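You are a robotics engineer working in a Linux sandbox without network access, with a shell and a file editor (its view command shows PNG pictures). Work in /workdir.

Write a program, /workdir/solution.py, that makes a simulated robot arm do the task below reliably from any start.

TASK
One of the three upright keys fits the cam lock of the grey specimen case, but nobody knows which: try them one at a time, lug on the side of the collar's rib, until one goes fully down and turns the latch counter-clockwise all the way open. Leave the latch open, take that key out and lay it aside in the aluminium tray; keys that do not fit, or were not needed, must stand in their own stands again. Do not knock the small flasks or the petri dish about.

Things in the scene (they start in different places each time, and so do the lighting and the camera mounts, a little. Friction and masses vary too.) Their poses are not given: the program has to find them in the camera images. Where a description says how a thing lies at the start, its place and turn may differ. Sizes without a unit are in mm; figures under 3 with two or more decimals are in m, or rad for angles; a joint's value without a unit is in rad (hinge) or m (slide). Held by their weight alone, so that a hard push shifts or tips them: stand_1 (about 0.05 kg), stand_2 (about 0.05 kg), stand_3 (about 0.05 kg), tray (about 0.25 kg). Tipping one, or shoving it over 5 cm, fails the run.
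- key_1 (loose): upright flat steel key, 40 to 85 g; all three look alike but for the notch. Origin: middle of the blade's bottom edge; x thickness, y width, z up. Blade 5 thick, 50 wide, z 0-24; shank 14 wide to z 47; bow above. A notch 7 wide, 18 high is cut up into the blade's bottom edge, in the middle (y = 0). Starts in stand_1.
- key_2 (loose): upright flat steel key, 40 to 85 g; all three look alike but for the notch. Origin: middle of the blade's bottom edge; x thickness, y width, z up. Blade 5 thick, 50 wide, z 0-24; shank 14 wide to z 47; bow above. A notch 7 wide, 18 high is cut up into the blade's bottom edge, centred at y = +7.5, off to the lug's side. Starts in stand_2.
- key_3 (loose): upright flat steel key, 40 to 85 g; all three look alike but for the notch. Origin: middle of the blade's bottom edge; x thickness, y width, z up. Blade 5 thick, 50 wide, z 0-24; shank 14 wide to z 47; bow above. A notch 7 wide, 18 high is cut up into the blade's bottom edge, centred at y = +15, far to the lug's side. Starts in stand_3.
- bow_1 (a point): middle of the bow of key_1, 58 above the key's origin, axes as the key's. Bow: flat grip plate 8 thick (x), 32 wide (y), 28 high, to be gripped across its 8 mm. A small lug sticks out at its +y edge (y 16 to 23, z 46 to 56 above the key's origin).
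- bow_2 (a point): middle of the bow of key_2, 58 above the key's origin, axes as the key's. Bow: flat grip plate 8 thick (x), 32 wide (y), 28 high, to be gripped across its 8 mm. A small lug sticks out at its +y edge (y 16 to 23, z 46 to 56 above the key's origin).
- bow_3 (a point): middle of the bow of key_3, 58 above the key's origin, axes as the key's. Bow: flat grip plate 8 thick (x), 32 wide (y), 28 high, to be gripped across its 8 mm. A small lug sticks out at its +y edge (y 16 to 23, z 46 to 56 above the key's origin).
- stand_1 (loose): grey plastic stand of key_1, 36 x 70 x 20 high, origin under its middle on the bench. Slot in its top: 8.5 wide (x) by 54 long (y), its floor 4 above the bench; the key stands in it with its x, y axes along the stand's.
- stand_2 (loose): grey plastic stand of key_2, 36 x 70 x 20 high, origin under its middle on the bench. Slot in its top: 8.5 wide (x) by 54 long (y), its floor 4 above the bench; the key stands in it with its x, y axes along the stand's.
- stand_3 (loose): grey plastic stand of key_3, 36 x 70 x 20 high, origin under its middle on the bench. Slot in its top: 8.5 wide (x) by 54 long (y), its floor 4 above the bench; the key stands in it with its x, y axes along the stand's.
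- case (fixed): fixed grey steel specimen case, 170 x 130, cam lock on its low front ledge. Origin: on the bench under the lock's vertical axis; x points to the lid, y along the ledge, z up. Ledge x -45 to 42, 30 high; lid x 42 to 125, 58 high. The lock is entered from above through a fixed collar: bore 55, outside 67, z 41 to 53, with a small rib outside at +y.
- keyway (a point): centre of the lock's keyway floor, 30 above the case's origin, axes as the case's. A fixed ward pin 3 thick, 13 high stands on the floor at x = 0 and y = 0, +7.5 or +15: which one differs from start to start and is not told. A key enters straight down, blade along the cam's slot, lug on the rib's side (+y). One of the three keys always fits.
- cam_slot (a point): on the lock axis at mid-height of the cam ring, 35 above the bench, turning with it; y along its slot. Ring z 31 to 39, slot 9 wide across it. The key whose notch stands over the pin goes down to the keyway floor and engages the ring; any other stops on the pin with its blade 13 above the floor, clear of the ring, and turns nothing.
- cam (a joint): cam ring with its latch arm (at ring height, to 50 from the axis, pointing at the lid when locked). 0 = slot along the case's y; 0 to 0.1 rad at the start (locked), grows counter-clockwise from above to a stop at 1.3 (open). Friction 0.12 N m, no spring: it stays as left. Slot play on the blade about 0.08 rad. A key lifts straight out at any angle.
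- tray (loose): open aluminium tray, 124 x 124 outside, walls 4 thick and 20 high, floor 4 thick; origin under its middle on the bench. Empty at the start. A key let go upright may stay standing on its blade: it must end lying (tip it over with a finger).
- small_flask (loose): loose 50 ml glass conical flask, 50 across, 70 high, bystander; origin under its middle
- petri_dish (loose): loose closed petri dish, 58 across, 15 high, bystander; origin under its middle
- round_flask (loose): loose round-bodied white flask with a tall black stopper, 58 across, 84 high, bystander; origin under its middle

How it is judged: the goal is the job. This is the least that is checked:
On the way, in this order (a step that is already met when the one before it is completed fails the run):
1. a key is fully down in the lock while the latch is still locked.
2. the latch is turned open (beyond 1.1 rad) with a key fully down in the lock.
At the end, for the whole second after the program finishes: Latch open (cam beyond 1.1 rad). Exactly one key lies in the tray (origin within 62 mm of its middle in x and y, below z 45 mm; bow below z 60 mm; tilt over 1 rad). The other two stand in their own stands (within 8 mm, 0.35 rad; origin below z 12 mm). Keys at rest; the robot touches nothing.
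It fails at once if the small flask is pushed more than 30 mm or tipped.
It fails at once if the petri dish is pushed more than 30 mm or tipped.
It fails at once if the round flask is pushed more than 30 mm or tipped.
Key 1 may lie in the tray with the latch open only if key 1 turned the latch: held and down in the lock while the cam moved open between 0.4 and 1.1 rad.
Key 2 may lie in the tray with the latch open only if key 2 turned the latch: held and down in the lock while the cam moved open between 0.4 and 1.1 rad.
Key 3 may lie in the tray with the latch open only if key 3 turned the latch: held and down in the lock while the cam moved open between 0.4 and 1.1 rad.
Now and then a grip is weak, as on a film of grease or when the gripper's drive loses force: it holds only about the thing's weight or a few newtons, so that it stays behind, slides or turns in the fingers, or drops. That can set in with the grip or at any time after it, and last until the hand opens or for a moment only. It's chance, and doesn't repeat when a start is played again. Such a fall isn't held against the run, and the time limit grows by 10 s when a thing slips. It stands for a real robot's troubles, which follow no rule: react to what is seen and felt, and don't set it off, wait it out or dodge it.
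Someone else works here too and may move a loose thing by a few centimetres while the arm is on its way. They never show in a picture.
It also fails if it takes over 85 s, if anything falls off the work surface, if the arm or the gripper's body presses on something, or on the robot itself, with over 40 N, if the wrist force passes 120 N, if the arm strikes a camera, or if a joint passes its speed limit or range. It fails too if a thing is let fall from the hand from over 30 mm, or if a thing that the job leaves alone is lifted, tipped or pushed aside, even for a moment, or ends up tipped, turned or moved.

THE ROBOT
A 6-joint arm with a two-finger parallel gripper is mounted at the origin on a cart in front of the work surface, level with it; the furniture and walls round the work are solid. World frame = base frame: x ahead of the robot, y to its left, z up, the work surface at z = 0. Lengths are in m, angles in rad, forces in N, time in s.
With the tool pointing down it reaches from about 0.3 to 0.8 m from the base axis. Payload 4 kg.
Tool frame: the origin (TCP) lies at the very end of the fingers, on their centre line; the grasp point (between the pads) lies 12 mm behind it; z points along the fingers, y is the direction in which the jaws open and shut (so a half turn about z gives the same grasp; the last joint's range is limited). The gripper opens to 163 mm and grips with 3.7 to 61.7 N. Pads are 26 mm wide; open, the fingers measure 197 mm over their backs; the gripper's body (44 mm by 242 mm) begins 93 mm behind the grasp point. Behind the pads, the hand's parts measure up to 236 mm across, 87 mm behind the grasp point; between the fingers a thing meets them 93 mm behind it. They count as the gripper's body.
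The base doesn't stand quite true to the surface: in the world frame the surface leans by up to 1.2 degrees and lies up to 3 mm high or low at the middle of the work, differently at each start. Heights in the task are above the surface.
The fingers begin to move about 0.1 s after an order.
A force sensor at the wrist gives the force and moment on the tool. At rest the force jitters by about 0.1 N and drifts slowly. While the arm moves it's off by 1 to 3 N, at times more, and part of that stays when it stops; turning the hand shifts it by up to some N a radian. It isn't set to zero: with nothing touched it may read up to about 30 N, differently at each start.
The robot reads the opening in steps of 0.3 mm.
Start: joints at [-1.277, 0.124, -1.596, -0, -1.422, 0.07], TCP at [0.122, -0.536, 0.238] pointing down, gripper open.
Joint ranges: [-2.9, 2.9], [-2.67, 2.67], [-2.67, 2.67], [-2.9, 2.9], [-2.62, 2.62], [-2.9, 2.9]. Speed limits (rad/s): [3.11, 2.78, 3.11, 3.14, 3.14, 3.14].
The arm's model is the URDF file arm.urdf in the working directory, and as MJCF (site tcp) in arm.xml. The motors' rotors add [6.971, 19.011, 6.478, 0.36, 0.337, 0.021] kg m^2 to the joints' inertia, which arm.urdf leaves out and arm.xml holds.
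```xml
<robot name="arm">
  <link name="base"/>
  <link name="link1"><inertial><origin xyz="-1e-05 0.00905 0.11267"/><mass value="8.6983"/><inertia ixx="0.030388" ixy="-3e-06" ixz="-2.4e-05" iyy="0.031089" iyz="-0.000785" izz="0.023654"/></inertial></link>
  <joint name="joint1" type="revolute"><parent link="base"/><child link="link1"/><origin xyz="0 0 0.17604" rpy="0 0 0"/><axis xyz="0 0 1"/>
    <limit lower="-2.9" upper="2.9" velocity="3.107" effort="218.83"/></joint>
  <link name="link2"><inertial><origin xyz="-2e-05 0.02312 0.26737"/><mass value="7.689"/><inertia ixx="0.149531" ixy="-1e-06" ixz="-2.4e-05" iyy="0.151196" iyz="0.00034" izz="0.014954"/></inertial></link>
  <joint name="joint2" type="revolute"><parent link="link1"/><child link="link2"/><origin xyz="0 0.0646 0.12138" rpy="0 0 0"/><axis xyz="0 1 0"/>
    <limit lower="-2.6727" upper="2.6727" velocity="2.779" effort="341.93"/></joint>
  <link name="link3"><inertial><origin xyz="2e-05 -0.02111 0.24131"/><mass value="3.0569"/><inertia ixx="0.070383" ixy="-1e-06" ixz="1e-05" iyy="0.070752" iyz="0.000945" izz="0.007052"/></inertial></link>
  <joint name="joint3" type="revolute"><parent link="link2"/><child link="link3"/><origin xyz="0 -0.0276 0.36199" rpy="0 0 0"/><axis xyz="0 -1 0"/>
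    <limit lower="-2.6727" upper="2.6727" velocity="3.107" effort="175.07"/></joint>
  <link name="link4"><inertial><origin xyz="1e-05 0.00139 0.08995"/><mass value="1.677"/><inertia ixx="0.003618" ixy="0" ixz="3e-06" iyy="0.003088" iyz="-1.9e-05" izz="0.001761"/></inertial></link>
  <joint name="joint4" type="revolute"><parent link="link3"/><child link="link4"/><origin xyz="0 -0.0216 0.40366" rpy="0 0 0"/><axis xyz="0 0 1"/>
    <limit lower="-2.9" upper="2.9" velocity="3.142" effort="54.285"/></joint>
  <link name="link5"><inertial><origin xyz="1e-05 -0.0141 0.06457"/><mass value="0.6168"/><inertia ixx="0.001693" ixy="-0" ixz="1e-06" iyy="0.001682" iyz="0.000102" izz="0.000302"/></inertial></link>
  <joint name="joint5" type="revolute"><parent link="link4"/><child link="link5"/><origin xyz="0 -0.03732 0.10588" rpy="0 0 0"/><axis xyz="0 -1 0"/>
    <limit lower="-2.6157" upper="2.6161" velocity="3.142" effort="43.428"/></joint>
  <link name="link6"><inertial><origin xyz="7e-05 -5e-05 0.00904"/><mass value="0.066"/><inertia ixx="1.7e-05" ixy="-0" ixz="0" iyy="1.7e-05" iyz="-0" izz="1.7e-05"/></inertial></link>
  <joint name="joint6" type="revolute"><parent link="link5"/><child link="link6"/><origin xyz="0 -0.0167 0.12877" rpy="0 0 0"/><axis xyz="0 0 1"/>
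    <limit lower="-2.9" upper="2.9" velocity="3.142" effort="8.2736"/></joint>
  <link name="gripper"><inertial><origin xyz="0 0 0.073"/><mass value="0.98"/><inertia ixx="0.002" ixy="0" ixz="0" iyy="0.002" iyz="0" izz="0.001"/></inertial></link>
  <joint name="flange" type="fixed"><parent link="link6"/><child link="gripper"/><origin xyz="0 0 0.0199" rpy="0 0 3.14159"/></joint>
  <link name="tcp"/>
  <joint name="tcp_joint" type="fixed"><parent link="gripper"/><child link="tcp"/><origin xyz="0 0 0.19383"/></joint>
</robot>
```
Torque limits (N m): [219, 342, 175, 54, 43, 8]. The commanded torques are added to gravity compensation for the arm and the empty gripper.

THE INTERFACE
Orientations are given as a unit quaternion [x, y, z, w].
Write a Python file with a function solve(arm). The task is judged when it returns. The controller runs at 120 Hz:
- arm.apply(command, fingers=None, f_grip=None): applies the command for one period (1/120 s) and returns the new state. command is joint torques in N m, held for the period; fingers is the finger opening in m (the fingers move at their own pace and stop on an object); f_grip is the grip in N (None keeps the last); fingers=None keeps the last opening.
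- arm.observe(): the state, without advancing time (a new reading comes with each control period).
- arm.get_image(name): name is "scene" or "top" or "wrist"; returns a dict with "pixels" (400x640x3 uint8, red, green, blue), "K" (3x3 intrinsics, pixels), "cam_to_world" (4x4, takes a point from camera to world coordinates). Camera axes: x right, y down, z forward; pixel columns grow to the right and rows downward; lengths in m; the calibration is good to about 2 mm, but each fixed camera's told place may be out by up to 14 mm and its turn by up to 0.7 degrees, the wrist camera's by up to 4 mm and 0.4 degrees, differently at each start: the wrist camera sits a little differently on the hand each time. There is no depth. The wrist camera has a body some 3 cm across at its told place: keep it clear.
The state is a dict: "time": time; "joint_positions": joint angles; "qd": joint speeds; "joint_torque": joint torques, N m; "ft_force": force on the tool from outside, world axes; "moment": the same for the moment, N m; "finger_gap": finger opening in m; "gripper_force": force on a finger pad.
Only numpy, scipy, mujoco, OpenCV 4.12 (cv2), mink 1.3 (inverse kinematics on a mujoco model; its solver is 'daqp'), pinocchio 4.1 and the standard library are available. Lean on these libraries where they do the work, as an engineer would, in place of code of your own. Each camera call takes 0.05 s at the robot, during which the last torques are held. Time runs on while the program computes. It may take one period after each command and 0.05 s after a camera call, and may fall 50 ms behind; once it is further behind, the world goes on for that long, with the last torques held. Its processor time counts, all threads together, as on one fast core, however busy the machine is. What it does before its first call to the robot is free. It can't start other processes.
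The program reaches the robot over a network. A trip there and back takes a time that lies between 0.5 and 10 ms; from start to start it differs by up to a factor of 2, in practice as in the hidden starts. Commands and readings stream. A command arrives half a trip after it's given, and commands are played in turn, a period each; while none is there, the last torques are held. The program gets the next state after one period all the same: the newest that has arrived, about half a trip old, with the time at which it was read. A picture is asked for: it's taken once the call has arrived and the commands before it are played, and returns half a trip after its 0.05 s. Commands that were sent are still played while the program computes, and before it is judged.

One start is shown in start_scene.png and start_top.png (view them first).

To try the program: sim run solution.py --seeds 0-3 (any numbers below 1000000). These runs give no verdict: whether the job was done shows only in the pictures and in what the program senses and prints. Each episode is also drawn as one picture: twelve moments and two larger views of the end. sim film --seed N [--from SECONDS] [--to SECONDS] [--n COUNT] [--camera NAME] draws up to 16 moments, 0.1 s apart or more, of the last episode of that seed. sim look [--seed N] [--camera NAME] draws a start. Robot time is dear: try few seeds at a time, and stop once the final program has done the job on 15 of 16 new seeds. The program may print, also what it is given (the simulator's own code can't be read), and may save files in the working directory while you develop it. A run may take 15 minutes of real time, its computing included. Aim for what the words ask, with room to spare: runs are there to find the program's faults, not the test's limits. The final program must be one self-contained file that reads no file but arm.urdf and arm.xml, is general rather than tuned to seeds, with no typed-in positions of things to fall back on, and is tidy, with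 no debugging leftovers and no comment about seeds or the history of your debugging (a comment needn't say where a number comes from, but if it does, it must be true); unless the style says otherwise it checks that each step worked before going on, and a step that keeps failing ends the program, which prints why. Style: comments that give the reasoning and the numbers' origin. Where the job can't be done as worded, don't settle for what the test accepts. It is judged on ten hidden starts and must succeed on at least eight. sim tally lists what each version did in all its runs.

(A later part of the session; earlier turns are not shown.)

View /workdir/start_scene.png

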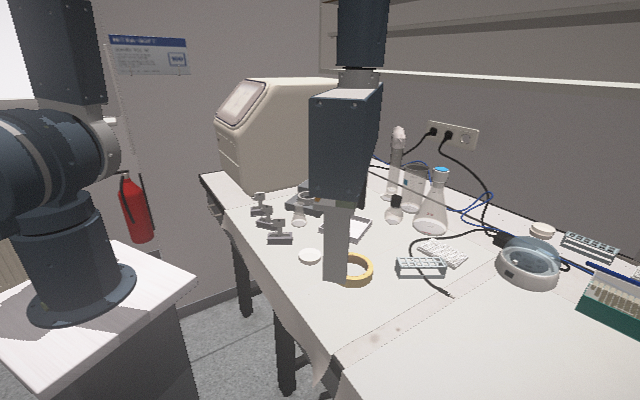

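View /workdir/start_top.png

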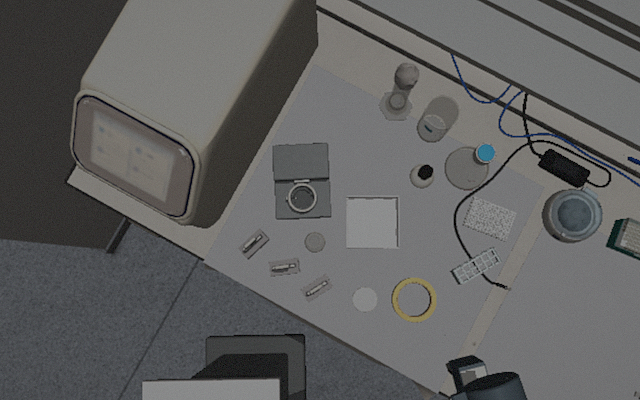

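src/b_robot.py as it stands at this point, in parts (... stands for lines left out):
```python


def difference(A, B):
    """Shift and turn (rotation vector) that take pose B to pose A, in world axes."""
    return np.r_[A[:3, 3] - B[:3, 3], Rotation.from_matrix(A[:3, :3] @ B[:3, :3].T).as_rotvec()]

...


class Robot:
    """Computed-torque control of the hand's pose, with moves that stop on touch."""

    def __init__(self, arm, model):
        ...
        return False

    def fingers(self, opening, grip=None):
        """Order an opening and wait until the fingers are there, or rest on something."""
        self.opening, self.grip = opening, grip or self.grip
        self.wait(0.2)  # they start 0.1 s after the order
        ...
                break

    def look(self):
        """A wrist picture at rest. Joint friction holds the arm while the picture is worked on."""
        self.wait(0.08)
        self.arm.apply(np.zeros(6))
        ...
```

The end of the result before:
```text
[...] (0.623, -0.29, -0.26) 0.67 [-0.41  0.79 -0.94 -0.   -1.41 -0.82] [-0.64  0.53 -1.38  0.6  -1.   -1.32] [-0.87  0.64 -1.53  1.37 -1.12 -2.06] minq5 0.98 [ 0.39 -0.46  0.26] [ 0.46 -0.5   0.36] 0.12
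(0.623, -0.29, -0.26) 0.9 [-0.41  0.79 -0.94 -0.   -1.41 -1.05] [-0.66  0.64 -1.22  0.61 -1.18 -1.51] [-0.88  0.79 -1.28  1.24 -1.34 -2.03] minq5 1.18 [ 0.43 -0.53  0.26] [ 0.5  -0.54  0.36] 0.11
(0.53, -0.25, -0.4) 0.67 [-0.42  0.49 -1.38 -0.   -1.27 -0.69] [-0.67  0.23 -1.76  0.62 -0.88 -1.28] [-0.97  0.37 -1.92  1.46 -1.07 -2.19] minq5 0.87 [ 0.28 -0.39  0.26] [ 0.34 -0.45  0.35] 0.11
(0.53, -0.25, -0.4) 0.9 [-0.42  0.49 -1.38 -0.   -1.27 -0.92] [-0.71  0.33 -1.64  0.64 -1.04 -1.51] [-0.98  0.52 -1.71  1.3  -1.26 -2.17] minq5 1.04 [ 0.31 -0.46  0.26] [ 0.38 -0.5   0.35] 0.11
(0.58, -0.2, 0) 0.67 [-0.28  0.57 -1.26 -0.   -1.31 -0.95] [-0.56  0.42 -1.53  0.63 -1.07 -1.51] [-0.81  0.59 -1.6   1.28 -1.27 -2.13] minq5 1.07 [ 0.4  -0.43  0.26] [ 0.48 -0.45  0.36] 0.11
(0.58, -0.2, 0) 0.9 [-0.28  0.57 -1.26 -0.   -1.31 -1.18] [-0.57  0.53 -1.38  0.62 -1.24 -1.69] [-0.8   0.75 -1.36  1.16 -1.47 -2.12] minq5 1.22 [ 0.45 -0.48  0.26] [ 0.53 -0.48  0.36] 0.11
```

```bash
cd /workdir; cat > src/0_head.py <<'E'
"""Try three keys in a cam lock, open the latch with the one that fits and lay it in the tray.

The top camera gives rough places. Three wrist views then fix the camera's mounting error, the
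bench's plane and the things' places to about half a millimetre, by matching model edges to the
pictures. Loose things are found anew just before each use, since someone may have moved them.
Whether a key fits is felt: by the height at which it stops in the lock, and by the latch's stop.
A key that has slipped is stood on the case's lid and gripped anew; one that fell is fetched.

Lengths are in m and angles in rad, except in shapes, which are given in mm.
"""
E
python - <<'E'
s=open('/workdir/src/a_vision.py').read()
i=s.index('# The one piece of furniture'); j=s.index('class Shape')
s=s[:i]+'''# Keep-out zones round the two pieces of furniture that the arm can meet, on the bench's plane.
# The analyser's front corner, x along its side and y into it: the side was felt with the hand,
# the height with the wrist, and the front with its sloping screen read off a wrist picture.
ANALYSER = frame(0.478, -0.005, 0, np.radians(-29.8))
ANALYSER_FACES = np.array([(0, -1, 0, 0), (-1, 0, 0, 0), (0, 0, 1, -0.39),
                           (-0.766, 0, 0.643, -0.643 * 0.255)]) @ inv(ANALYSER)
# The measuring cylinder behind the case (axis, radius, height), read off top pictures.
CYLINDER = np.array([0.791, -0.447]), 0.03, 0.24


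def furniture_distance(points):
    """At least this far are points from the furniture; negative inside."""
    analyser = (points @ ANALYSER_FACES[:, :3].T + ANALYSER_FACES[:, 3]).max(-1)
    axis, radius, height = CYLINDER
    cylinder = np.maximum(np.linalg.norm(points[..., :2] - axis, axis=-1) - radius,
                          points[..., 2] - height)
    return np.minimum(analyser, cylinder)


'''+s[j:]
s=s.replace('analyser_distance(np','furniture_distance(np')
s=s.replace('''class Failure(Exception):
    """A step that keeps failing; the text says why."""
''','''class Failure(Exception):
    """A step that keeps failing; the text says why."""


class Dropped(Exception):
    """The key has left the fingers."""
''')
i=s.index('# Sizes are the task'); j=s.index('def rectangle')
s=s[:i]+'''# Sizes are the task's. The rounding of the edges, the thickness of lug and shank, and the 0.4 mm
# by which a stand looks smaller than its size come from wrist pictures.
KEY_BODY = (Shape().box((-2.5, -25, 0), (2.5, 25, 24), 0.7, step=2)
            .box((-2.5, -7, 22), (2.5, 7, 47), 0.7, step=2)
            .box((-4, -16, 44), (4, 16, 72), 2.5, step=2))
LUG = Shape().box((-3, 13, 46), (3, 23, 56), 1.2, step=1).plus(KEY_BODY, edges=False)
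STAND = Shape().box((-17.6, -34.6, 0), (17.6, 34.6, 20), 1.5, step=2).rim(4, 26.7, 20, step=4)
TRAY = Shape().box((-62, -62, 0), (62, 62, 20), step=6).rim(58, 58, 20, step=6)
CASE = (Shape().box((-45, -65, 0), (48, 65, 30), 2, step=5)
        .box((42, -65, 0), (125, 65, 58), 3, step=5)
        .ring(33.5, 53, 1, 2.5).ring(27.5, 53, -1, 1.5))
SLOT_FLOOR = 4 * MM
STOCKED_STAND = STAND.plus(KEY_BODY, frame(z=SLOT_FLOOR))
# Between the fingers a key is seen edge-on, and only its two ends tell where it sits. They are
# placed where they show in wrist pictures of a firmly held key.
BLADE_TIP = Shape().edge((-1, -23.9, 0.7), (1, -23.9, 0.7), (0, -1, 0), (0, 0, -1), 0.7, step=1)
BOW_CORNER = Shape().edge((-1.5, 15.7, 71.5), (1.5, 15.7, 71.5), (0, 1, 0), (0, 0, 1), 0.5, step=1)
# A lying key, from a frame on the bench under its middle with x towards the bow. It rests on
# the blade's edge and the bow's, which is 1.5 mm thicker a side and 44 mm further along.
LYING = frame(-36 * MM, 0, 2.5 * MM) @ turned((0, np.pi / 2 - 1.5 / 44, 0))


'''+s[j:]
s=s.replace('''circle(33.5), circle(27.5)])
''','''circle(33.5), circle(27.5)])
LYING_PLAN = (6, [[(-36, 0), (-36, s * 25), (-12, s * 25), (-12, s * 7), (8, s * 7), (8, s * 16),
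                   (36, s * 16), (36, 0)] for s in (-1, 1)])
''')
s=s.replace("def edges(self, shape, to_camera, window):","def edges(self, shape, to_camera, window, masked=True):")
s=s.replace("        keep = self.free[row, col] > 0\n","        keep = (self.free[row, col] > 0) | (not masked)\n")
s=s.replace("points, along, _ = shape.seen_from","points, along = shape.seen_from").replace("return p[shows], d[shows], out[shows]","return p[shows], d[shows]").replace("Points, directions and outward normals of","Points and directions of")
s=s.replace("return clear.sum() / max","return float(clear.sum()) / max")
s=s.replace('''        clear = here ** 2 / (here''','''        # Clear is a strong change across the edge and little along it.
        clear = here ** 2 / (here''')
s=s.replace("if share < 0.45 or count < 40:","if share < 0.52 or count < 40:  # true matches bear out 0.6 of the edges or more")
s=s.replace('''    def calibrate(''','''    def find_lying(self, picture, centre, reach):
        """The pose of a key lying flat within `reach` of `centre` (lug either side), or None."""
        to_camera = self.to_camera(picture)
        score, yaw, x, y = picture.search(to_camera @ self.bench, LYING_PLAN, centre, reach,
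                                          np.arange(-np.pi, np.pi, 0.13), 1.5 * MM)
        results = []
        for _ in range(3):
            best = np.unravel_index(score.argmax(), score.shape)
            found = fit([(picture, KEY_BODY, lambda p: to_camera @ self.on_bench(p) @ LYING)],
                        (x[best], y[best], yaw[best]), (0.02, 0.02, 0.3), (5, 3, 2))
            key = self.on_bench(found) @ LYING
            share, count = picture.support(KEY_BODY, to_camera @ key)
            results.append((share * min(1, count / 100), key))
            if DEBUG: print(f'  lying {score[best]:.2f} share {share:.2f} n {count}', (found*1e3).round(1)) #DBG
            score[np.hypot(x - x[best], y - y[best]) < 0.02] = -1
        share, key = max(results, key=lambda result: result[0])
        return key if share > 0.58 else None

    def lug_side(self, picture, key):
        """Above 0 if the lug shows at the +y end of the bow of the key at pose `key`."""
        to_camera = self.to_camera(picture) @ key
        (here, n1), (there, n2) = (picture.support(LUG, to_camera @ frame(yaw=a))
                                   for a in (0, np.pi))
        return here - there if min(n1, n2) >= 10 else 0.0

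    def calibrate(''')
open('/workdir/src/a_vision.py','w').write(s)
E
cat > src/b_robot.py <<'E'


# --------------------------------------------------------------------- robot

DT = 1 / 120
SPEED_LIMITS = np.array([3.11, 2.78, 3.11, 3.14, 3.14, 3.14])
# Joint friction, Coulomb (N m) and viscous (N m s), fitted to logged torques. Joint 4 hardly
# moved in that log and takes joint 5's values.
COULOMB = np.array([8.0, 9.6, 6.8, 1.28, 1.28, 0.26])
VISCOUS = np.array([8.5, 10.0, 5.2, 0.6, 0.6, 0.22])
CREEP = np.array([0.006, 0.005, 0.006, 0.02, 0.02, 0.04])  # rad/s from which Coulomb is fully fed
BANDWIDTH = 22.0  # rad/s: leaves phase margin for one period plus 10 ms of network delay
GRIP = 60.0  # N: nearly all there is, so that a key stays put when it touches down


def difference(A, B):
    """Shift and turn (rotation vector) that take pose B to pose A, in world axes."""
    return np.r_[A[:3, 3] - B[:3, 3], Rotation.from_matrix(A[:3, :3] @ B[:3, :3].T).as_rotvec()]


def displaced(T, twist):
    moved = turned(twist[3:]) @ T
    moved[:3, 3] = T[:3, 3] + twist[:3]
    return moved


def pushed(limit):
    return lambda change: np.linalg.norm(change[:3]) > limit


class Robot:
    """Computed-torque control of the hand's pose, with moves that stop on touch."""

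    def __init__(self, arm):
        self.model = mujoco.MjModel.from_xml_path("arm.xml")
        self.model.opt.gravity[:] = 0  # the robot compensates gravity itself
        self.arm, self.data = arm, mujoco.MjData(self.model)
        self.planner = mink.Configuration(self.model)
        self.task = mink.FrameTask("tcp", "site", position_cost=1, orientation_cost=1)
        self.opening = None
        self.integral, self.twist = np.zeros(6), np.zeros(6)
        self.read(arm.observe())
        self.target, self.wrench = self.hand.copy(), self.raw_wrench.copy()
        self.last_held = self.hand[:3, 3]  # where the hand last had a key between its fingers

    def read(self, state):
        self.time, self.gap = state["time"], state["finger_gap"]
        self.weak = state["gripper_force"] < GRIP / 2
        self.raw_wrench = np.r_[state["ft_force"], state["moment"]]
        self.data.qpos[:], self.data.qvel[:] = state["joint_positions"], state["qd"]
        mujoco.mj_forward(self.model, self.data)
        self.hand = np.eye(4)
        self.hand[:3, :3] = self.data.site_xmat[0].reshape(3, 3)
        self.hand[:3, 3] = self.data.site_xpos[0]
        if DEBUG: self.force = state["gripper_force"] #DBG

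    @property
    def empty(self):
        return self.gap < 4 * MM  # less than the blade is thick

    def step(self, target):
        twist = difference(target, self.target) / DT
        J = np.zeros((6, 6))
        mujoco.mj_jacSite(self.model, self.data, J[:3], J[3:], 0)
        wanted = np.c_[difference(self.target, self.hand), twist, (twist - self.twist) / DT]
        error, speed, acceleration = np.linalg.solve(J, wanted).T
        self.target, self.twist = target, twist
        spring, motion = np.zeros(6), np.zeros(6)
        mujoco.mj_mulM(self.model, self.data, spring, BANDWIDTH ** 2 * error)
        mujoco.mj_mulM(self.model, self.data, motion,
                       acceleration + 1.6 * BANDWIDTH * (speed - self.data.qvel))
        self.integral = np.clip(self.integral + 4 * DT * spring, -0.6 * COULOMB, 0.6 * COULOMB)
        # The error enters the friction term so that a joint does not stick short of its goal.
        friction = VISCOUS * speed + 0.85 * COULOMB * np.clip((speed + 10 * error) / CREEP, -1, 1)
        torque = spring + motion + self.integral + friction + self.data.qfrc_bias
        self.read(self.arm.apply(torque, fingers=self.opening, f_grip=GRIP))
        self.wrench += 0.5 * (self.raw_wrench - self.wrench)
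        if not self.empty:
            self.last_held = self.hand[:3, 3]
        if DEBUG: LOG.append(np.r_[self.time, self.hand[:3, 3], heading(self.hand), self.raw_wrench, self.gap, self.force, difference(self.target, self.hand), self.data.qpos]) #DBG

    def wait(self, seconds):
        for _ in range(round(seconds / DT)):
            self.step(self.target)

    def joints_along(self, poses):
        """Joint angles along closely spaced poses, or None if they leave the joints' ranges."""
        self.planner.update(self.data.qpos)
        joints = []
        for pose in poses:
            self.task.set_target(mink.SE3.from_matrix(pose))
            for _ in range(2):
                change = mink.solve_ik(self.planner, [self.task], 1, "daqp", 1e-6, limits=[])
                self.planner.integrate_inplace(change, 1)
            joints.append(self.planner.q)
            if (np.linalg.norm(self.task.compute_error(self.planner)) > 0.003
                    or (abs(joints[-1]) > self.model.jnt_range[:, 1] - 0.05).any()):
                return None
        return np.array(joints)

    def follow(self, path, seconds, stop, steady=False):
        """Run along path(0..1); True if `stop(change of the wrench)` ended it early.

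        Only the change counts, as the sensor is not zeroed. The pace is minimum-jerk, or steady
        with short ramps for feeling one's way.
        """
        u = np.linspace(0, 1, max(2, int(seconds / DT)) + 1)[1:-1]
        pace = np.minimum(np.minimum(u, 1 - u) * seconds / 0.1, 1) if steady else (u - u * u) ** 2
        before = self.wrench.copy()
        for share in np.cumsum(pace) / pace.sum():
            self.step(path(share))
            if stop(self.wrench - before):
                self.target = self.hand.copy()
                self.wait(0.05)
                return True
        return False

    def fingers(self, opening):
        """Order an opening and wait until the fingers are there, or rest on something."""
        self.opening = opening
        self.wait(0.2)  # they start 0.1 s after the order
        for _ in range(30):
            before = self.gap
            self.wait(0.05)
            if abs(self.gap - before) < 0.4 * MM:
                break

    def look(self):
        """A wrist picture at rest. Joint friction holds the arm while the picture is worked on."""
        self.wait(0.08)
        self.arm.apply(np.zeros(6), fingers=self.opening, f_grip=GRIP)
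        shot = self.arm.get_image("wrist")
        self.read(self.arm.observe())
        if DEBUG: PICS.append(dict(shot, T=self.hand.copy(), gap=self.gap, time=self.time)) #DBG
        return Picture(shot, self.hand, self.gap)
E
cat > src/c_job.py <<'E'


# ----------------------------------------------------------------------- job

# Heights and sizes from the task.
KEYWAY_FLOOR, PIN_TOP, COLLAR_TOP, LID_TOP = 30 * MM, 43 * MM, 53 * MM, 58 * MM
TRAY_FLOOR, BOW_THICKNESS, BOW_WIDTH, LATCH_STOP = 4 * MM, 8 * MM, 32 * MM, 1.3
SLOT_ANGLE = 0.05  # the middle of the cam's starting range

WIDE = 0.163  # fully open, the fingers hide least from the camera
OPEN = 36 * MM  # clears the bow by 14 mm a side and keeps the fingers off the neighbours
CAGE = 13 * MM  # lets go of a key, but catches it before it leans the 4 degrees that topple it
GRASP_HEIGHT = 54 * MM  # on the key: the pads then cover the whole height of the bow
CARRY_HEIGHT = 92 * MM  # of the blade's edge: above the tallest bystander (84 mm)
MARGIN = 8 * MM  # kept between the robot and the furniture
LID_SPOT = frame(0.07, -0.03, LID_TOP)  # on the case: all of a key is on the lid, however turned

DOWN = np.diag([1.0, -1, -1, 1])
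# Points on the hand's body and the camera's, in the tool frame, from the task's sizes.
HAND_POINTS = MM * np.array(
    [(x, y, z) for x in (-22, 22) for y in np.linspace(-121, 121, 13) for z in (-99, -150, -194)]
    + [(x, y, z) for x in (57, 87) for y in (-15, 25) for z in (-158, -188)])
WRIST = np.array([[0, 0, -0.3425]])  # joint 5 in the tool frame, from the arm's model


def robot_points(hand):
    """Points on the hand and on the housing of joint 5.

    In top pictures the housing is a drum of 48 mm radius that reaches 125 mm to the left of the
    wrist. Its axis is square to the hand and to the forearm, which slopes down by about 30 degrees.
    """
    wrist, along = carry(hand, WRIST)[0], hand[:3, 2]
    left = unit(np.cross(along, np.r_[unit(wrist[:2]), -0.6]))
    angles = np.arange(12)[:, None] * np.pi / 6
    ring = wrist + 0.048 * (np.cos(angles) * along + np.sin(angles) * np.cross(along, left))
    return np.vstack([carry(hand, HAND_POINTS)] + [ring + d * left for d in (0, 0.06, 0.125)])


def grasp(pitch=0.0):
    """The hand's pose in the key's frame, leaning by `pitch` away from the lug's side.

    The camera is on the side away from the lug: only that way round can joint 6 make the whole
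    turn in the lock.
    """
    return (frame(z=GRASP_HEIGHT) @ turned((pitch, 0, 0)) @ frame(yaw=-np.pi / 2) @ DOWN
            @ frame(z=12 * MM))


def rolled(angle, height):
    """A key leant across its thickness, about the line `height` above its blade's edge."""
    return frame(z=height) @ turned((0, angle, 0)) @ frame(z=-height)


class Job:
    def __init__(self, arm):
        self.robot = Robot(arm)
        shots = [arm.get_image("top") for _ in range(3)]  # averaged, as this camera is noisy
        pixels = np.mean([shot["pixels"] for shot in shots], axis=0)
        if DEBUG: PICS.append(dict(shots[0], pixels=pixels, time=0)) #DBG
        self.scene = Scene(Picture(dict(shots[0], pixels=pixels)))
        self.pitch, self.held = 0.0, grasp()  # how the hand sits on the key
        self.corner = 0.0  # where the bow's corner showed when the key was gripped
        self.doubt = False  # the key may not sit in the fingers as `held` says
        self.regrips = 0  # of the present key
        self.lock_pitch, self.lock_roll = 0.0, 0.0  # how the hand must lean at the lock
        self.latch_open = False

    def say(self, text):
        print(f"{self.robot.time:5.1f} s  {text}")

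    # ---- moving

    def clearance(self, *hands):
        to_bench = inv(self.scene.bench)
        return min(furniture_distance(carry(to_bench, robot_points(h))).min() for h in hands)

    def route(self, goal):
        """A path to `goal` and its duration.

        It swings wide of the analyser if the straight way is too tight, and turns the long way
        round if joint 6 would run out of range.
        """
        start = self.robot.target
        short = difference(goal, start)
        long = np.r_[short[:3], short[3:] - 2 * np.pi * unit(short[3:])]
        least = min(MARGIN, self.clearance(start, goal)) - 2 * MM
        ways = (short, long) if abs(short[5]) > 0.5 else (short,)
        for twist, bulge in itertools.product(ways, (0, 0.02, 0.05, 0.09, 0.14)):
            aside = np.r_[-bulge * ANALYSER[:3, 1], 0, 0, 0]

            def path(u):
                return displaced(start, twist * u + aside * 4 * u * (1 - u))

            length, angle = np.linalg.norm(twist[:3]) + 2 * bulge, np.linalg.norm(twist[3:])
            count = 2 + int(length / 0.025 + angle / 0.2)
            poses = [path(u) for u in np.linspace(0, 1, count + 1)]
            joints = self.robot.joints_along(poses) if self.clearance(*poses) > least else None
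            if joints is not None:
                # Minimum jerk peaks at 1.875 d/T and 5.8 d/T^2. This keeps to 0.6 m/s, 2 m/s^2,
                # 8 rad/s^2 and three quarters of the joints' speed limits.
                rate = (abs(np.diff(joints, axis=0)) * count / SPEED_LIMITS).max()
                return path, max(0.2, length / 0.32, np.sqrt(2.9 * length), np.sqrt(0.7 * angle),
                                 2.5 * rate)
        raise Failure("the arm cannot get to where it is needed")

    def follow(self, *move, **how):
        stopped = self.robot.follow(*move, **how)
        if self.robot.opening == 0 and self.robot.empty:
            raise Dropped
        return stopped

    def travel(self, goal):
        if self.follow(*self.route(goal), pushed(20)):
            raise Failure("the hand ran into something")

    def approach(self, goal):
        """Travel where something may be in the way; False if it was."""
        return not self.follow(*self.route(goal), pushed(7))

    def feel(self, shift, speed=0.025):
        """Creep along `shift` until something is touched; True if so."""
        start = self.robot.target
        self.robot.wait(0.05)
        # 5 N is clear of the 1 to 3 N by which the sensor is off while the arm moves.
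        return self.follow(lambda u: displaced(start, np.r_[shift * u, 0, 0, 0]),
                           np.linalg.norm(shift) / speed + 0.1, pushed(5), steady=True)

    def key_pose(self):
        return self.robot.target @ inv(self.held)

    def key_height(self, base):
        """Height of the held key's blade edge in the frame `base`."""
        return (inv(base) @ self.robot.hand @ inv(self.held))[2, 3]

    def lower(self, key, start, end):
        """Bring the held key to `start` above the pose `key`, then feel on down to `end`."""
        return (not self.approach(key @ frame(z=start) @ self.held)
                or self.feel(key[:3, 2] * (end - start)))

    def above(self, key):
        """The key pose `key`, drawn out along its own axis to carrying height."""
        return key @ frame(z=CARRY_HEIGHT - (inv(self.scene.bench) @ key)[2, 3])

    def withdraw(self):
        self.travel(self.above(self.key_pose()) @ self.held)

    # ---- seeing

    def view(self, x, y, height, yaw):
        """Take a picture from about there, keeping well off the analyser."""
        hand = frame(x, y, height, yaw) @ DOWN
        while self.clearance(hand) < 3 * MARGIN:
            hand[:3, 3] -= 0.01 * unit(ANALYSER[:3, 0] / 2 + ANALYSER[:3, 1])
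        self.travel(hand)
        return self.robot.look()

    def survey(self):
        """Three wrist views over stands and case, from different sides, fitted together."""
        scene, sightings, pictures = self.scene, [], []
        self.robot.opening = WIDE
        stands = np.mean([scene.places[name][:2] for name in Scene.STANDS], axis=0)
        case = scene.places["case"]
        for share, height, turn in ((0.15, 0.2, 0.1), (0.55, 0.18, -1.1), (0.6, 0.15, -2.1)):
            picture = self.view(*(stands + share * (case[:2] - stands)), height, case[2] + turn)
            pictures.append(picture)
            for name in ("case",) + Scene.STANDS:
                model = (CASE, CASE_PLAN) if name == "case" else (STOCKED_STAND, STAND_PLAN)
                before = scene.places[name]
                if scene.in_view(picture, name) and scene.locate(picture, name, *model, turn=0.21):
                    # The camera's errors make up to about 10 mm between views; more is a move.
                    if name != "case" and np.hypot(*(scene.places[name] - before)[:2]) > 0.012:
                        sightings = [s for s in sightings if s[1] != name]
                    sightings.append((picture, name, model[0]))
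        self.robot.opening = OPEN
        seen = {name for _, name, _ in sightings}
        if "case" not in seen:
            raise Failure("the wrist camera does not show the case")
        scene.calibrate(sightings)
        for name in set(Scene.STANDS) - seen:  # the top camera took something else for a stand
            scene.places[name] = np.r_[stands, 0]
            if not any(scene.locate(p, name, STOCKED_STAND, STAND_PLAN, 0.22, np.pi / 2)
                       for p in pictures):
                raise Failure(f"the wrist camera does not show {name}")
        self.lug = {name: sum(scene.lug_side(p, self.in_stand(name))
                              for p, n, _ in sightings if n == name) for name in Scene.STANDS}
        if DEBUG: print('   lug', {n[-1]: round(v, 2) for n, v in self.lug.items()}) #DBG
        for name in Scene.STANDS:
            self.face_lug(name)

    def face_lug(self, name):
        """Give the stand the yaw that puts the key's lug at +y, if the pictures are clear on it."""
        if self.lug[name] < -0.25:
            self.scene.places[name] = self.scene.places[name] + (0, 0, np.pi)
            self.lug[name] *= -1

    def settle_lug(self, name):
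        """If the survey left the lug's side open, look at the bow's flat side."""
        for distance in (0.13, 0.16):
            if self.lug[name] < 0.25:
                x, y, yaw = self.scene.places[name]
                yaw = wrap(2 * yaw) / 2  # from the side that is further from the robot
                picture = self.view(*carry(frame(x, y, 0, yaw), np.array([distance, 0.03, 0]))[:2],
                                    0.13, yaw - np.pi / 2)
                if self.scene.locate(picture, name, STOCKED_STAND, STAND_PLAN):
                    self.lug[name] += self.scene.lug_side(picture, self.in_stand(name))
                    if DEBUG: print('   lug now', self.lug[name]) #DBG
                    self.face_lug(name)

    def hover(self, name, shape, plan, pose):
        """Go to pose() over a loose thing and find it anew, until it is where expected."""
        for attempt in range(4):
            self.travel(pose())
            before, picture = self.scene.places[name], self.robot.look()
            if (self.scene.locate(picture, name, shape, plan, reach=0.055 + 0.02 * attempt)
                    and np.hypot(*(self.scene.places[name] - before)[:2]) < 0.008):
                return picture
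        raise Failure(f"the wrist camera does not show {name}")

    def still_there(self, picture, name, shape):
        share, _ = picture.support(shape, self.scene.to_camera(picture) @ self.scene.pose(name))
        if DEBUG: print(f'   {self.robot.time:.1f} still {name} {share:.2f}') #DBG
        return share > 0.4

    def ends(self, picture, key, window):
        """How many pixels blade tip and bow corner lie off a key at `key`, and how clearly."""
        to_camera, result = self.scene.to_camera(picture) @ key, []
        for end in (BLADE_TIP, BOW_CORNER):
            points, normal, found, clear = picture.edges(end, to_camera, window, masked=False)
            offsets = ((found - picture.project(to_camera, points)) * normal).sum(1)
            result.append((np.median(offsets), np.median(clear)) if len(points) else (0, 0))
        return np.array(result).T

    def slipped(self, picture, tip=True):
        """Whether the grip is weak or the key has moved in the fingers.

        A pixel is about 1 mm of sliding at the corner and 0.7 mm of swing at the tip. The tip is
        no use in slot or collar, whose edges lie next to it. If regripping does not help, it is
        the background that misleads, and the job goes on by touch.
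        """
        offset, clear = self.ends(picture, picture.hand @ inv(self.held), 5)
        moved = (abs(offset - (0, self.corner)) > (2.2, 1.5)) | (clear < 0.1)
        if DEBUG: print(f'   {self.robot.time:.1f} ends', (offset - (0, self.corner)).round(1), clear.round(2), tip, 'WEAK' * int(self.robot.weak)) #DBG
        return self.robot.weak or (self.regrips < 3 and (moved[1] or (tip and moved[0])))

    # ---- holding a key

    def close(self, pitch):
        """Close on a key, with the hand at grasp(pitch); False if the grip is not a firm one."""
        robot = self.robot
        self.pitch, self.held = pitch, grasp(pitch)
        robot.fingers(0)
        picture = robot.look()
        self.corner = self.ends(picture, picture.hand @ inv(self.held), 4)[0, 1]
        if DEBUG: print(f'   {self.robot.time:.1f} corner {self.corner:.1f} gap {robot.gap:.4f}', 'WEAK' * int(robot.weak)) #DBG
        return abs(robot.gap - BOW_THICKNESS) < 1.2 * MM and not robot.weak

    def comes_along(self):
        """Lift 6 mm and see if the key follows; if not, go back down, still round its bow."""
        key = self.key_pose()
        self.travel(key @ frame(z=6 * MM) @ self.held)
        if self.slipped(self.robot.look(), tip=False):
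            self.say("the key does not come along")
            self.feel(-6 * MM * key[:3, 2])
            return False
        return True

    def regrip(self, pitch):
        """Stand the key on the case's lid, let go and take it anew.

        On its flat blade the key rights itself, so after a slip only its place on the lid is
        unknown, and that the camera sees well.
        """
        self.say("standing the key on the lid to grip it anew")
        spots = [self.scene.pose("case") @ LID_SPOT @ frame(yaw=a) for a in (0, 0.35, 0.7, -0.4)]
        key = max(spots, key=lambda k: min(3 * MARGIN, self.clearance(k @ self.held,
                                                                      k @ grasp(pitch))))
        self.travel(self.above(key) @ self.held)
        self.feel(key[:3, 2] * (LID_TOP - CARRY_HEIGHT - 12 * MM), speed=0.03)
        self.take_from_lid(key, pitch)

    def take_from_lid(self, key, pitch):
        robot, scene = self.robot, self.scene
        self.regrips += 1
        for _ in range(4):
            if robot.opening == 0:
                robot.fingers(CAGE)
                robot.wait(0.15)
                robot.fingers(OPEN)
            self.approach(key @ grasp(pitch))
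            picture = robot.look()
            seen = scene.to_camera(picture)
            # The long edges give the place across the key, the two ends the place along it.
            across = fit([(picture, KEY_BODY, lambda x: seen @ key @ frame(x[0]))],
                         [0], [0.004], (8, 4, 2))
            key = key @ frame(across[0])
            shifts = np.arange(-20, 20.1, 0.5) * MM
            ends = [self.ends(picture, key @ frame(y=y), 2) for y in shifts]
            best = np.argmax([np.prod(clear * np.exp(-offset ** 2 / 4)) for offset, clear in ends])
            if DEBUG: print('   lid', across, shifts[best], ends[best].round(2).tolist()) #DBG
            key = key @ frame(y=shifts[best])
            self.approach(key @ grasp(pitch))
            if self.close(pitch) and self.comes_along():
                self.doubt = False
                self.withdraw()
                return
            if robot.empty:
                raise Dropped
        raise Failure("the key cannot be gripped firmly on the lid")

    # ---- the stands

    def in_stand(self, name):
        return self.scene.pose(name) @ frame(z=SLOT_FLOOR)

    def plan_grasp(self, name, twists=(0, -0.15, -0.3, -0.45)):
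        """The least awkward grasp that clears the furniture: (cost, key pose once held, pitch).

        The hand may lean the key within the slot's play of 0.2 rad (roll); lean in the key's
        plane (pitch), which costs a change of grip in the lock; or, as a last resort, close
        askew (twist), which turns the light stand on the spot.
        """
        pitches = [self.lock_pitch] + [p for p in (0.2, 0.4, 0.6) if p > self.lock_pitch]
        options = sorted((pitch - 2 * roll - 8 * twist, pitch, roll, twist) for pitch in pitches
                         for roll in (0, -0.04, -0.08, -0.12) for twist in twists)
        for cost, pitch, roll, twist in options:
            key = self.in_stand(name) @ frame(yaw=twist) @ rolled(roll, 8 * MM)
            if self.clearance(key @ grasp(pitch), self.above(key) @ grasp(pitch)) > MARGIN:
                return cost, key, pitch
        return np.inf, None, None

    def reachable(self, name, **options):
        _, key, pitch = self.plan_grasp(name, **options)
        if key is None:
            raise Failure(f"the analyser leaves the hand no room at {name}")
        return key, pitch

    def pick(self, name):
        robot = self.robot

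        def over():
            key, pitch = self.reachable(name)
            return key @ frame(z=0.065) @ grasp(pitch)

        self.say(f"taking the key from {name}")
        robot.opening = OPEN
        self.settle_lug(name)
        self.doubt, self.regrips = False, 0
        for _ in range(4):
            self.hover(name, STOCKED_STAND, STAND_PLAN, over)
            key, pitch = self.reachable(name)
            if DEBUG: print('   plan', pitch, Rotation.from_matrix((inv(self.in_stand(name)) @ key)[:3, :3]).as_rotvec().round(2), round(self.clearance(key @ grasp(pitch)), 3)) #DBG
            self.travel(over())
            if (self.approach(key @ grasp(pitch))
                    and self.still_there(robot.look(), name, STOCKED_STAND)
                    and self.close(pitch) and self.comes_along()):
                self.withdraw()
                return
            robot.fingers(OPEN)
            self.travel(over())
        raise Failure(f"the key in {name} cannot be gripped firmly")

    def put_back(self, name):
        robot = self.robot

        def slot():
            # The small twist is the play by which a stand lags behind a key that has turned it.
            key, pitch = self.reachable(name, twists=(0, -0.04))
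            if self.doubt or pitch > self.pitch:
                self.regrip(pitch)
            return key

        for attempt in range(5):
            picture = self.hover(name, STAND, STAND_PLAN, lambda: self.above(slot()) @ self.held)
            if self.slipped(picture):
                self.doubt = True
                continue
            key = slot()
            self.travel(self.above(key) @ self.held)
            touched = self.lower(key, 21 * MM, -4 * MM)  # the slot is 16 mm deep
            height, picture = self.key_height(key), robot.look()
            if DEBUG: print(f'   stand {touched} {height / MM:.1f}') #DBG
            in_slot = touched and height < 4 * MM and not self.slipped(picture, tip=False)
            if in_slot and self.still_there(picture, name, STAND.plus(KEY_BODY, edges=False)):
                robot.fingers(OPEN)
                self.withdraw()
                if not self.scene.locate(robot.look(), name, STOCKED_STAND, STAND_PLAN):
                    raise Failure(f"the key does not stand in {name}")
                self.say(f"the key is back in {name}")
                return
            self.withdraw()
            self.doubt = attempt > 0  # the first time, the stand may just have been moved
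        raise Failure(f"the key does not go into {name}")

    # ---- the lock

    def in_lock(self, angle, roll=0.0):
        """A key just off the keyway's floor; it leans about the middle of the cam ring."""
        return (self.scene.pose("case") @ frame(z=KEYWAY_FLOOR + 0.5 * MM, yaw=angle)
                @ rolled(roll, 5 * MM))

    def plan_lock(self):
        """Near the analyser, lean the hand, and the key in the cam's slot, just enough to pass."""
        options = sorted((pitch - 2 * roll, pitch, roll) for pitch in (0, 0.06, 0.12, 0.18, 0.24)
                         for roll in np.arange(0, -0.21, -0.02))
        for _, pitch, roll in options:
            keys = [self.in_lock(SLOT_ANGLE)] + [self.in_lock(a, roll) for a in np.arange(16) / 10]
            if all(self.clearance(key @ grasp(pitch)) > MARGIN - 2 * MM for key in keys):
                self.lock_pitch, self.lock_roll = pitch, roll
                if DEBUG: print('   lock plan', pitch, roll) #DBG
                return
        raise Failure("the analyser leaves the hand no room to turn a key")

    def insert(self, key):
        """Lower the key over `key` (at bench height); the height at which it stops, or None."""
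        # Pause just below the pin's top: a key that slides in the fingers gives no push back.
        if self.lower(key, COLLAR_TOP + 4 * MM, PIN_TOP - 3.5 * MM):
            return self.key_height(key)
        if self.slipped(self.robot.look(), tip=False):
            return None
        if self.feel(key[:3, 2] * (KEYWAY_FLOOR - 4 * MM - self.key_height(key))):
            return self.key_height(key)
        return None

    def leave_lock(self):
        """Lift the key out. On the pin it would topple if let go, so a retry only opens to CAGE."""
        for _ in range(3):
            if self.comes_along():
                break
            self.robot.fingers(CAGE)
            self.close(self.pitch)
            self.doubt = True
        self.withdraw()

    def change_grip(self, pitch):
        """Grip anew a key that is down in the lock, where the cam's slot keeps it upright."""
        key = self.key_pose()
        for _ in range(3):
            self.robot.fingers(CAGE)
            self.robot.fingers(OPEN)
            self.approach(key @ grasp(pitch))
            if self.close(pitch):
                return
        raise Failure("the key cannot be gripped firmly in the lock")

    def turn(self, angle):
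        """Turn the key from `angle` until the latch meets its stop; False if it turns nothing."""
        robot = self.robot
        if self.pitch != self.lock_pitch:
            self.change_grip(self.lock_pitch)
        # The key has just touched the floor: turn it at that height rather than the seen one.
        level = frame(z=self.key_height(self.in_lock(0)) + 0.5 * MM)

        def hand(a):
            return level @ self.in_lock(a, self.lock_roll) @ self.held

        def pried():
            return robot.gap > BOW_THICKNESS + 1.5 * MM

        def sweep(a, b, seconds, moment, steady):
            return self.follow(lambda u: hand(a + (b - a) * u), seconds,
                               lambda w: abs(w[5]) > moment or pushed(20)(w) or pried(), steady)

        for _ in range(4):
            self.travel(hand(angle))
            # The cam takes 0.12 N m, but the sensor drifts by up to 0.4 N m a radian, so only
            # the short slow end is felt finely. With the slot's play the stop comes at 1.38.
            hit = sweep(angle, 1.25, 1.2, 1.2, False) or sweep(1.25, 1.52, 0.65, 0.4, True)
            reached = heading(inv(self.in_lock(0)) @ self.key_pose())
            if DEBUG: print(f'   stop {hit} {reached:.3f} gap {robot.gap:.4f}') #DBG
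            if not hit:
                self.travel(hand(angle))
                return False
            firm = not pried() and not robot.weak
            angle = reached - 0.09  # back to the middle of the play, where the blade is free
            self.travel(hand(angle))
            if firm and reached > LATCH_STOP + 0.03:
                return True
            self.say("the turn stopped short, gripping the key anew")
            self.change_grip(self.lock_pitch)
            angle = min(angle, 1.2)
        raise Failure("the latch does not turn to its stop")

    def try_key(self):
        """True once the key has opened the latch, False if it stops on the ward pin."""
        # Corrections (x, y, yaw) to go through if the key lands on the cam ring or the collar.
        nudges = itertools.cycle([(0, 0, 0), (0, 0, -0.04), (0, 0, 0.04), (1.2 * MM, 0, 0),
                                  (-1.2 * MM, 0, 0), (0, 1.2 * MM, 0), (0, -1.2 * MM, 0)])
        x, y, yaw = next(nudges)
        for _ in range(9):
            if self.latch_open:
                return True
            if self.doubt or self.pitch < self.lock_pitch:
                self.regrip(self.lock_pitch)
            key = self.scene.pose("case") @ frame(x, y, 0, SLOT_ANGLE + yaw)
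            self.travel(self.above(key) @ self.held)
            if self.slipped(self.robot.look()):
                self.doubt = True
                continue
            height = self.insert(key)
            if DEBUG: print('   height', height) #DBG
            if height and height < KEYWAY_FLOOR + 4.5 * MM and self.turn(SLOT_ANGLE + yaw):
                self.latch_open = True
                self.say("the key went down and turned the latch to its stop")
            self.leave_lock()
            if self.latch_open or self.doubt:
                continue
            if not height or self.slipped(self.robot.look()):
                self.doubt = True
            elif abs(height - PIN_TOP) < 2.2 * MM:  # the ring's top is only 4 mm lower
                self.say("the key stops on the ward pin")
                return False
            else:
                self.say(f"the key stops at {height / MM:.0f} mm, lining it up anew")
                x, y, yaw = next(nudges)
        if not self.latch_open:
            raise Failure("the key neither enters the lock nor stops on the pin")
        return True

    # ---- the tray

    def tray_middle(self):
        """The tray's floor, x square to the arm: the hand's long body then clears the flasks."""
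        x, y, _ = self.scene.places["tray"]
        return self.scene.on_bench((x, y, np.arctan2(y, x) + np.pi / 2)) @ frame(z=TRAY_FLOOR)

    def lies_in_tray(self):
        self.robot.opening = 0.09
        self.travel(self.above(self.tray_middle() @ frame(y=0.04)) @ grasp())
        return self.scene.find_lying(self.robot.look(), self.scene.places["tray"][:2],
                                     0.04) is not None

    def lay_aside(self):
        """Stand the key near one wall, then tip it over between the fingers, which ease it down."""
        def spot():
            return self.tray_middle() @ frame(-0.034)  # half the key's length from the middle

        for _ in range(4):
            self.hover("tray", TRAY, TRAY_PLAN, lambda: self.above(spot()) @ self.held)
            key = spot()
            self.travel(self.above(key) @ self.held)
            self.lower(key, 30 * MM if self.doubt else 8 * MM, -6 * MM)
            if self.still_there(self.robot.look(), "tray", TRAY):
                break
            self.withdraw()
        else:
            raise Failure("the tray does not stay in its place")
        for _ in range(2):
            self.robot.fingers(30 * MM)
            # The leading finger lets the bow slip off at about 60 degrees, 64 mm further on.
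            for x, z in ((0, 0), (0.025, -0.008), (0.06, -0.008)):
                self.approach(key @ frame(x, 0, z) @ self.held)
            self.withdraw()
            if self.lies_in_tray():
                self.say("the key lies in the tray")
                return
            self.travel(self.above(key) @ self.held)
        raise Failure("the key is not seen lying in the tray")

    # ---- a fallen key

    def recover(self, name):
        """Get a fallen key back into the fingers, from the bench, the lock or its stand."""
        robot, scene = self.robot, self.scene
        self.say("the key has fallen")
        place, robot.opening = robot.last_held[:2], WIDE
        self.travel(displaced(robot.target, np.r_[0, 0, max(0, 0.15 - robot.hand[2, 3]), 0, 0, 0]))
        robot.fingers(WIDE)
        for turn in (0, -1.5):
            picture = self.view(*place, 0.16, np.arctan2(place[1], place[0]) + turn)
            key = scene.find_lying(picture, place, 0.15)
            if key is not None:
                return self.stand_up(key, scene.lug_side(picture, key) < 0)
        if min("case", name, key=lambda n: np.hypot(*(scene.places[n][:2] - place))) == name:
            return self.pick(name)
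        # The key stands or leans in the collar: closing from wide rights it. The fingertips go
        # 6 mm lower than usual, which still clears the lid.
        key = self.in_lock(LATCH_STOP, self.lock_roll) if self.latch_open else self.in_lock(0.05)
        robot.opening = 0.11
        self.travel(self.above(key) @ grasp(self.lock_pitch))
        self.approach(key @ frame(z=-6 * MM) @ grasp(self.lock_pitch))
        self.close(self.lock_pitch)
        if robot.empty:
            raise Failure("the fallen key cannot be found")
        self.leave_lock()
        self.doubt = True

    def stand_up(self, key, mirrored):
        """Pinch a lying key across its bow, swing it upright on the lid and take it from there.

        The hand leans 0.4 rad towards the bow's end to pick it up, and so by the rest of a right
        angle the other way to set it down. The pads' lower corner meets the bow just short of its
        end, which keeps them off the lug.
        """
        robot, up = self.robot, self.scene.bench[:3, 2]
        pinch = (frame(4 * MM, 0, 70.5 * MM) @ turned((0, 0.4 - np.pi / 2, 0)) @ DOWN
                 @ frame(-13 * MM))
        over = displaced(key @ pinch, np.r_[0.12 * up, 0, 0, 0])
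        if self.clearance(key @ pinch, over) < MARGIN:
            raise Failure("the fallen key lies too near the analyser")
        robot.opening = 58 * MM
        self.travel(over)
        for _ in range(3):
            if self.approach(displaced(key @ pinch, np.r_[0.012 * up, 0, 0, 0])):
                self.feel(-0.02 * up, speed=0.02)
                self.approach(displaced(robot.target, np.r_[MM * up, 0, 0, 0]))
                robot.fingers(0)
                if DEBUG: print('   pinch', robot.gap, difference(robot.hand, key @ pinch).round(4)) #DBG
                if abs(robot.gap - BOW_WIDTH) < 2 * MM and not robot.weak:
                    break
                robot.fingers(58 * MM)
        else:
            raise Failure("the fallen key cannot be gripped")
        self.travel(over)
        # At this yaw the arm leans in over free bench, and joint 6 can then take the key
        # whichever way its lug points.
        spot = self.scene.pose("case") @ LID_SPOT @ frame(yaw=0.67)
        self.travel(spot @ frame(z=0.1) @ turned((0, np.pi / 2, 0)) @ frame(z=-0.07) @ pinch)
        self.held = pinch
        self.travel(spot @ frame(z=0.025) @ pinch)
        if not self.lower(spot, 0.012, -0.012):
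            raise Failure("the fallen key does not meet the lid")
        robot.fingers(58 * MM)
        self.travel(displaced(robot.target, np.r_[0.06 * up, 0, 0, 0]))
        key = spot @ frame(yaw=np.pi * mirrored)
        robot.opening = OPEN
        self.travel(spot @ frame(z=0.1) @ turned((0, np.pi / 2 - 0.4, 0)) @ frame(z=-0.07) @ pinch)
        self.travel(key @ frame(z=0.05) @ grasp())
        self.take_from_lid(key, 0.0)

    # ---- the whole job

    def persist(self, name, step):
        """Do a step with the key from stand `name`, fetching the key again whenever it falls."""
        fallen = False
        for _ in range(4):
            try:
                if fallen:
                    self.recover(name)
                return step()
            except Dropped:
                fallen = True
        raise Failure("the key keeps falling")

    def run(self):
        self.survey()
        self.plan_lock()
        # A key that is awkward to reach comes last, so it is only taken if it is the right one.
        # One of the three does fit: if all stopped on the pin, they get a second try.
        for name in 2 * sorted(Scene.STANDS, key=lambda n: self.plan_grasp(n)[0]):
            self.persist(name, lambda: self.robot.opening == 0 or self.pick(name))
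            if self.persist(name, self.try_key):
                return self.persist(name, self.lay_aside)
            self.persist(name, lambda: self.put_back(name))
        raise Failure("none of the three keys goes down in the lock")


def solve(arm):
    try:
        Job(arm).run()
    except Failure as failure:
        print(f"Stopped: {failure}")
    finally: #DBG
        import pickle, time; f = f"d/r{int(time.time() * 10) % 10**7}.pkl"; pickle.dump((PICS, np.array(LOG)), open(f, "wb")); print(f) #DBG
E
sh build.sh; cat > tl.py <<'E'
import pickle,sys,time
exec(open('dev.py').read())
np.set_printoptions(suppress=True,linewidth=200,precision=3)
for f in 'r2186309 r2190893 r2190674 r2191207 r2191023 r2192657'.split():
    P,L=pickle.load(open(f'd/{f}.pkl','rb'));s=Scene(Picture(P[0]))
    for sh in P[-1],P[2]:
        t=time.time();p=Picture(sh,sh['T'],sh['gap']);k=s.find_lying(p,sh['T'][:2,3],.15);print(f,k is not None and s.lug_side(p,k),round(time.time()-t,2))
pinch = (frame(4 * MM, 0, 70.5 * MM) @ turned((0, 0.4 - np.pi / 2, 0)) @ DOWN @ frame(-13 * MM));print(pinch,LYING@pinch,turned((0, np.pi / 2, 0)) @ frame(z=-0.07) @ pinch,turned((0, np.pi / 2-.4, 0)) @ frame(z=-0.07) @ pinch,sep='\n')
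print(robot_points(frame(.633,-.215,.087,-2)@DOWN)[-12:].mean(0),furniture_distance(robot_points(frame(.633,-.215,.087,-2)@DOWN)).min())
E
python tl.py
```

```text
case 0.64; tray 0.49; stand A 0.61; stand B 0.6; stand C 0.54; next 0.3
  lying 0.40 share 0.78 n 120 [ 511.9 -414.3  942.2]
  lying 0.28 share 0.30 n 151 [ 421.4 -577.   502.4]
  lying 0.25 share 0.32 n 145 [  586.3  -287.8 -3121.9]
r2186309 0.0 0.41
  lying 0.29 share 0.31 n 145 [ 621.5 -294.9 3085.7]
  lying 0.28 share 0.37 n 130 [ 601.9 -223.6 -179.1]
  lying 0.27 share 0.44 n 133 [ 381.8 -237.9 -564.5]
r2186309 False 0.38
case 0.71; tray 0.55; stand A 0.67; stand B 0.64; stand C 0.6; next 0.31
  lying 0.50 share 0.79 n 123 [ 455.9 -358.8  921.6]
  lying 0.25 share 0.34 n 149 [  502.5  -320.9 -1448.3]
  lying 0.24 share 0.34 n 132 [ 501.4 -374.7 1424.3]
r2190893 0.0 0.4
  lying 0.32 share 0.27 n 150 [  400.9  -157.7 -1763.1]
  lying 0.28 share 0.38 n 131 [ 604.2 -304.5 -360.8]
  lying 0.28 share 0.29 n 147 [ 632.4 -323.5 2877.4]
r2190893 False 0.39
case 0.72; tray 0.57; stand A 0.76; stand B 0.71; stand C 0.7; next 0.29
  lying 0.35 share 0.73 n 112 [ 467.2 -424.4  881.8]
  lying 0.25 share 0.51 n 111 [ 505.4 -374.1 3078.3]
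  lying 0.24 share 0.45 n 149 [  562.1  -285.8 -2055.6]
r2190674 0.0 0.3
  lying 0.42 share 0.47 n 131 [ 406.5 -269.1 2171.5]
  lying 0.38 share 0.53 n 150 [  394.1  -147.2 -1988.7]
  lying 0.32 share 0.42 n 141 [  323.9  -346.  -2475.9]
r2190674 False 0.33
case 0.63; tray 0.63; stand A 0.71; stand B 0.69; stand C 0.69; next 0.29
  lying 0.46 share 0.82 n 120 [ 508.8 -478.4  855.1]
  lying 0.29 share 0.46 n 145 [ 383.4 -599.  -972.5]
  lying 0.29 share 0.34 n 144 [ 606.3 -347.6 2970.9]
r2191207 0.0 0.32
  lying 0.42 share 0.49 n 137 [  531.   -291.5 -1666. ]
  lying 0.37 share 0.53 n 139 [  455.9  -291.1 -1946.8]
  lying 0.27 share 0.31 n 144 [ 629.3 -364.7 2856.7]
r2191207 False 0.38
case 0.67; tray 0.54; stand A 0.69; stand B 0.65; stand C 0.63; next 0.29
  lying 0.46 share 0.80 n 116 [ 529.8 -468.4  884.1]
  lying 0.31 share 0.49 n 149 [ 378.9 -601.7 -889.6]
  lying 0.27 share 0.27 n 151 [ 443.3 -632.6  510.5]
r2191023 0.0 0.37
  lying 0.29 share 0.47 n 133 [  414.1  -106.2 -1905.2]
  lying 0.29 share 0.36 n 139 [ 417.5 -229.  2442.8]
  lying 0.26 share 0.27 n 144 [ 598.9 -280.5 2951.3]
r2191023 False 0.41
case 0.65; tray 0.62; stand A 0.76; stand B 0.7; stand C 0.64; next 0.4
  lying 0.40 share 0.76 n 123 [ 473.  -481.1  807.4]
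  lying 0.28 share 0.45 n 143 [ 383.7 -594.9 -944. ]
  lying 0.26 share 0.37 n 138 [  505.   -517.4 -2979.5]
r2192657 0.0 0.42
  lying 0.31 share 0.36 n 147 [ 418.6 -221.6 -723.3]
  lying 0.25 share 0.41 n 131 [ 586.7 -217.7 -198.9]
  lying 0.25 share 0.37 n 131 [ 578.6 -258.3 -297.6]
r2192657 False 0.41
[[ 0.389  0.     0.921 -0.001]
 [ 0.    -1.     0.     0.   ]
 [ 0.921  0.    -0.389  0.059]
 [ 0.     0.     0.     1.   ]]
[[ 0.934  0.    -0.358  0.022]
 [ 0.    -1.     0.     0.   ]
 [-0.358  0.    -0.934  0.006]
 [ 0.     0.     0.     1.   ]]
[[ 0.921  0.    -0.389 -0.011]
 [ 0.    -1.     0.     0.   ]
 [-0.389  0.    -0.921  0.001]
 [ 0.     0.     0.     1.   ]]
[[ 1.     0.    -0.    -0.011]
 [ 0.    -1.     0.     0.   ]
 [ 0.     0.    -1.    -0.003]
 [ 0.     0.     0.     1.   ]]
[ 0.593 -0.333  0.429] 0.07230632368882581
```

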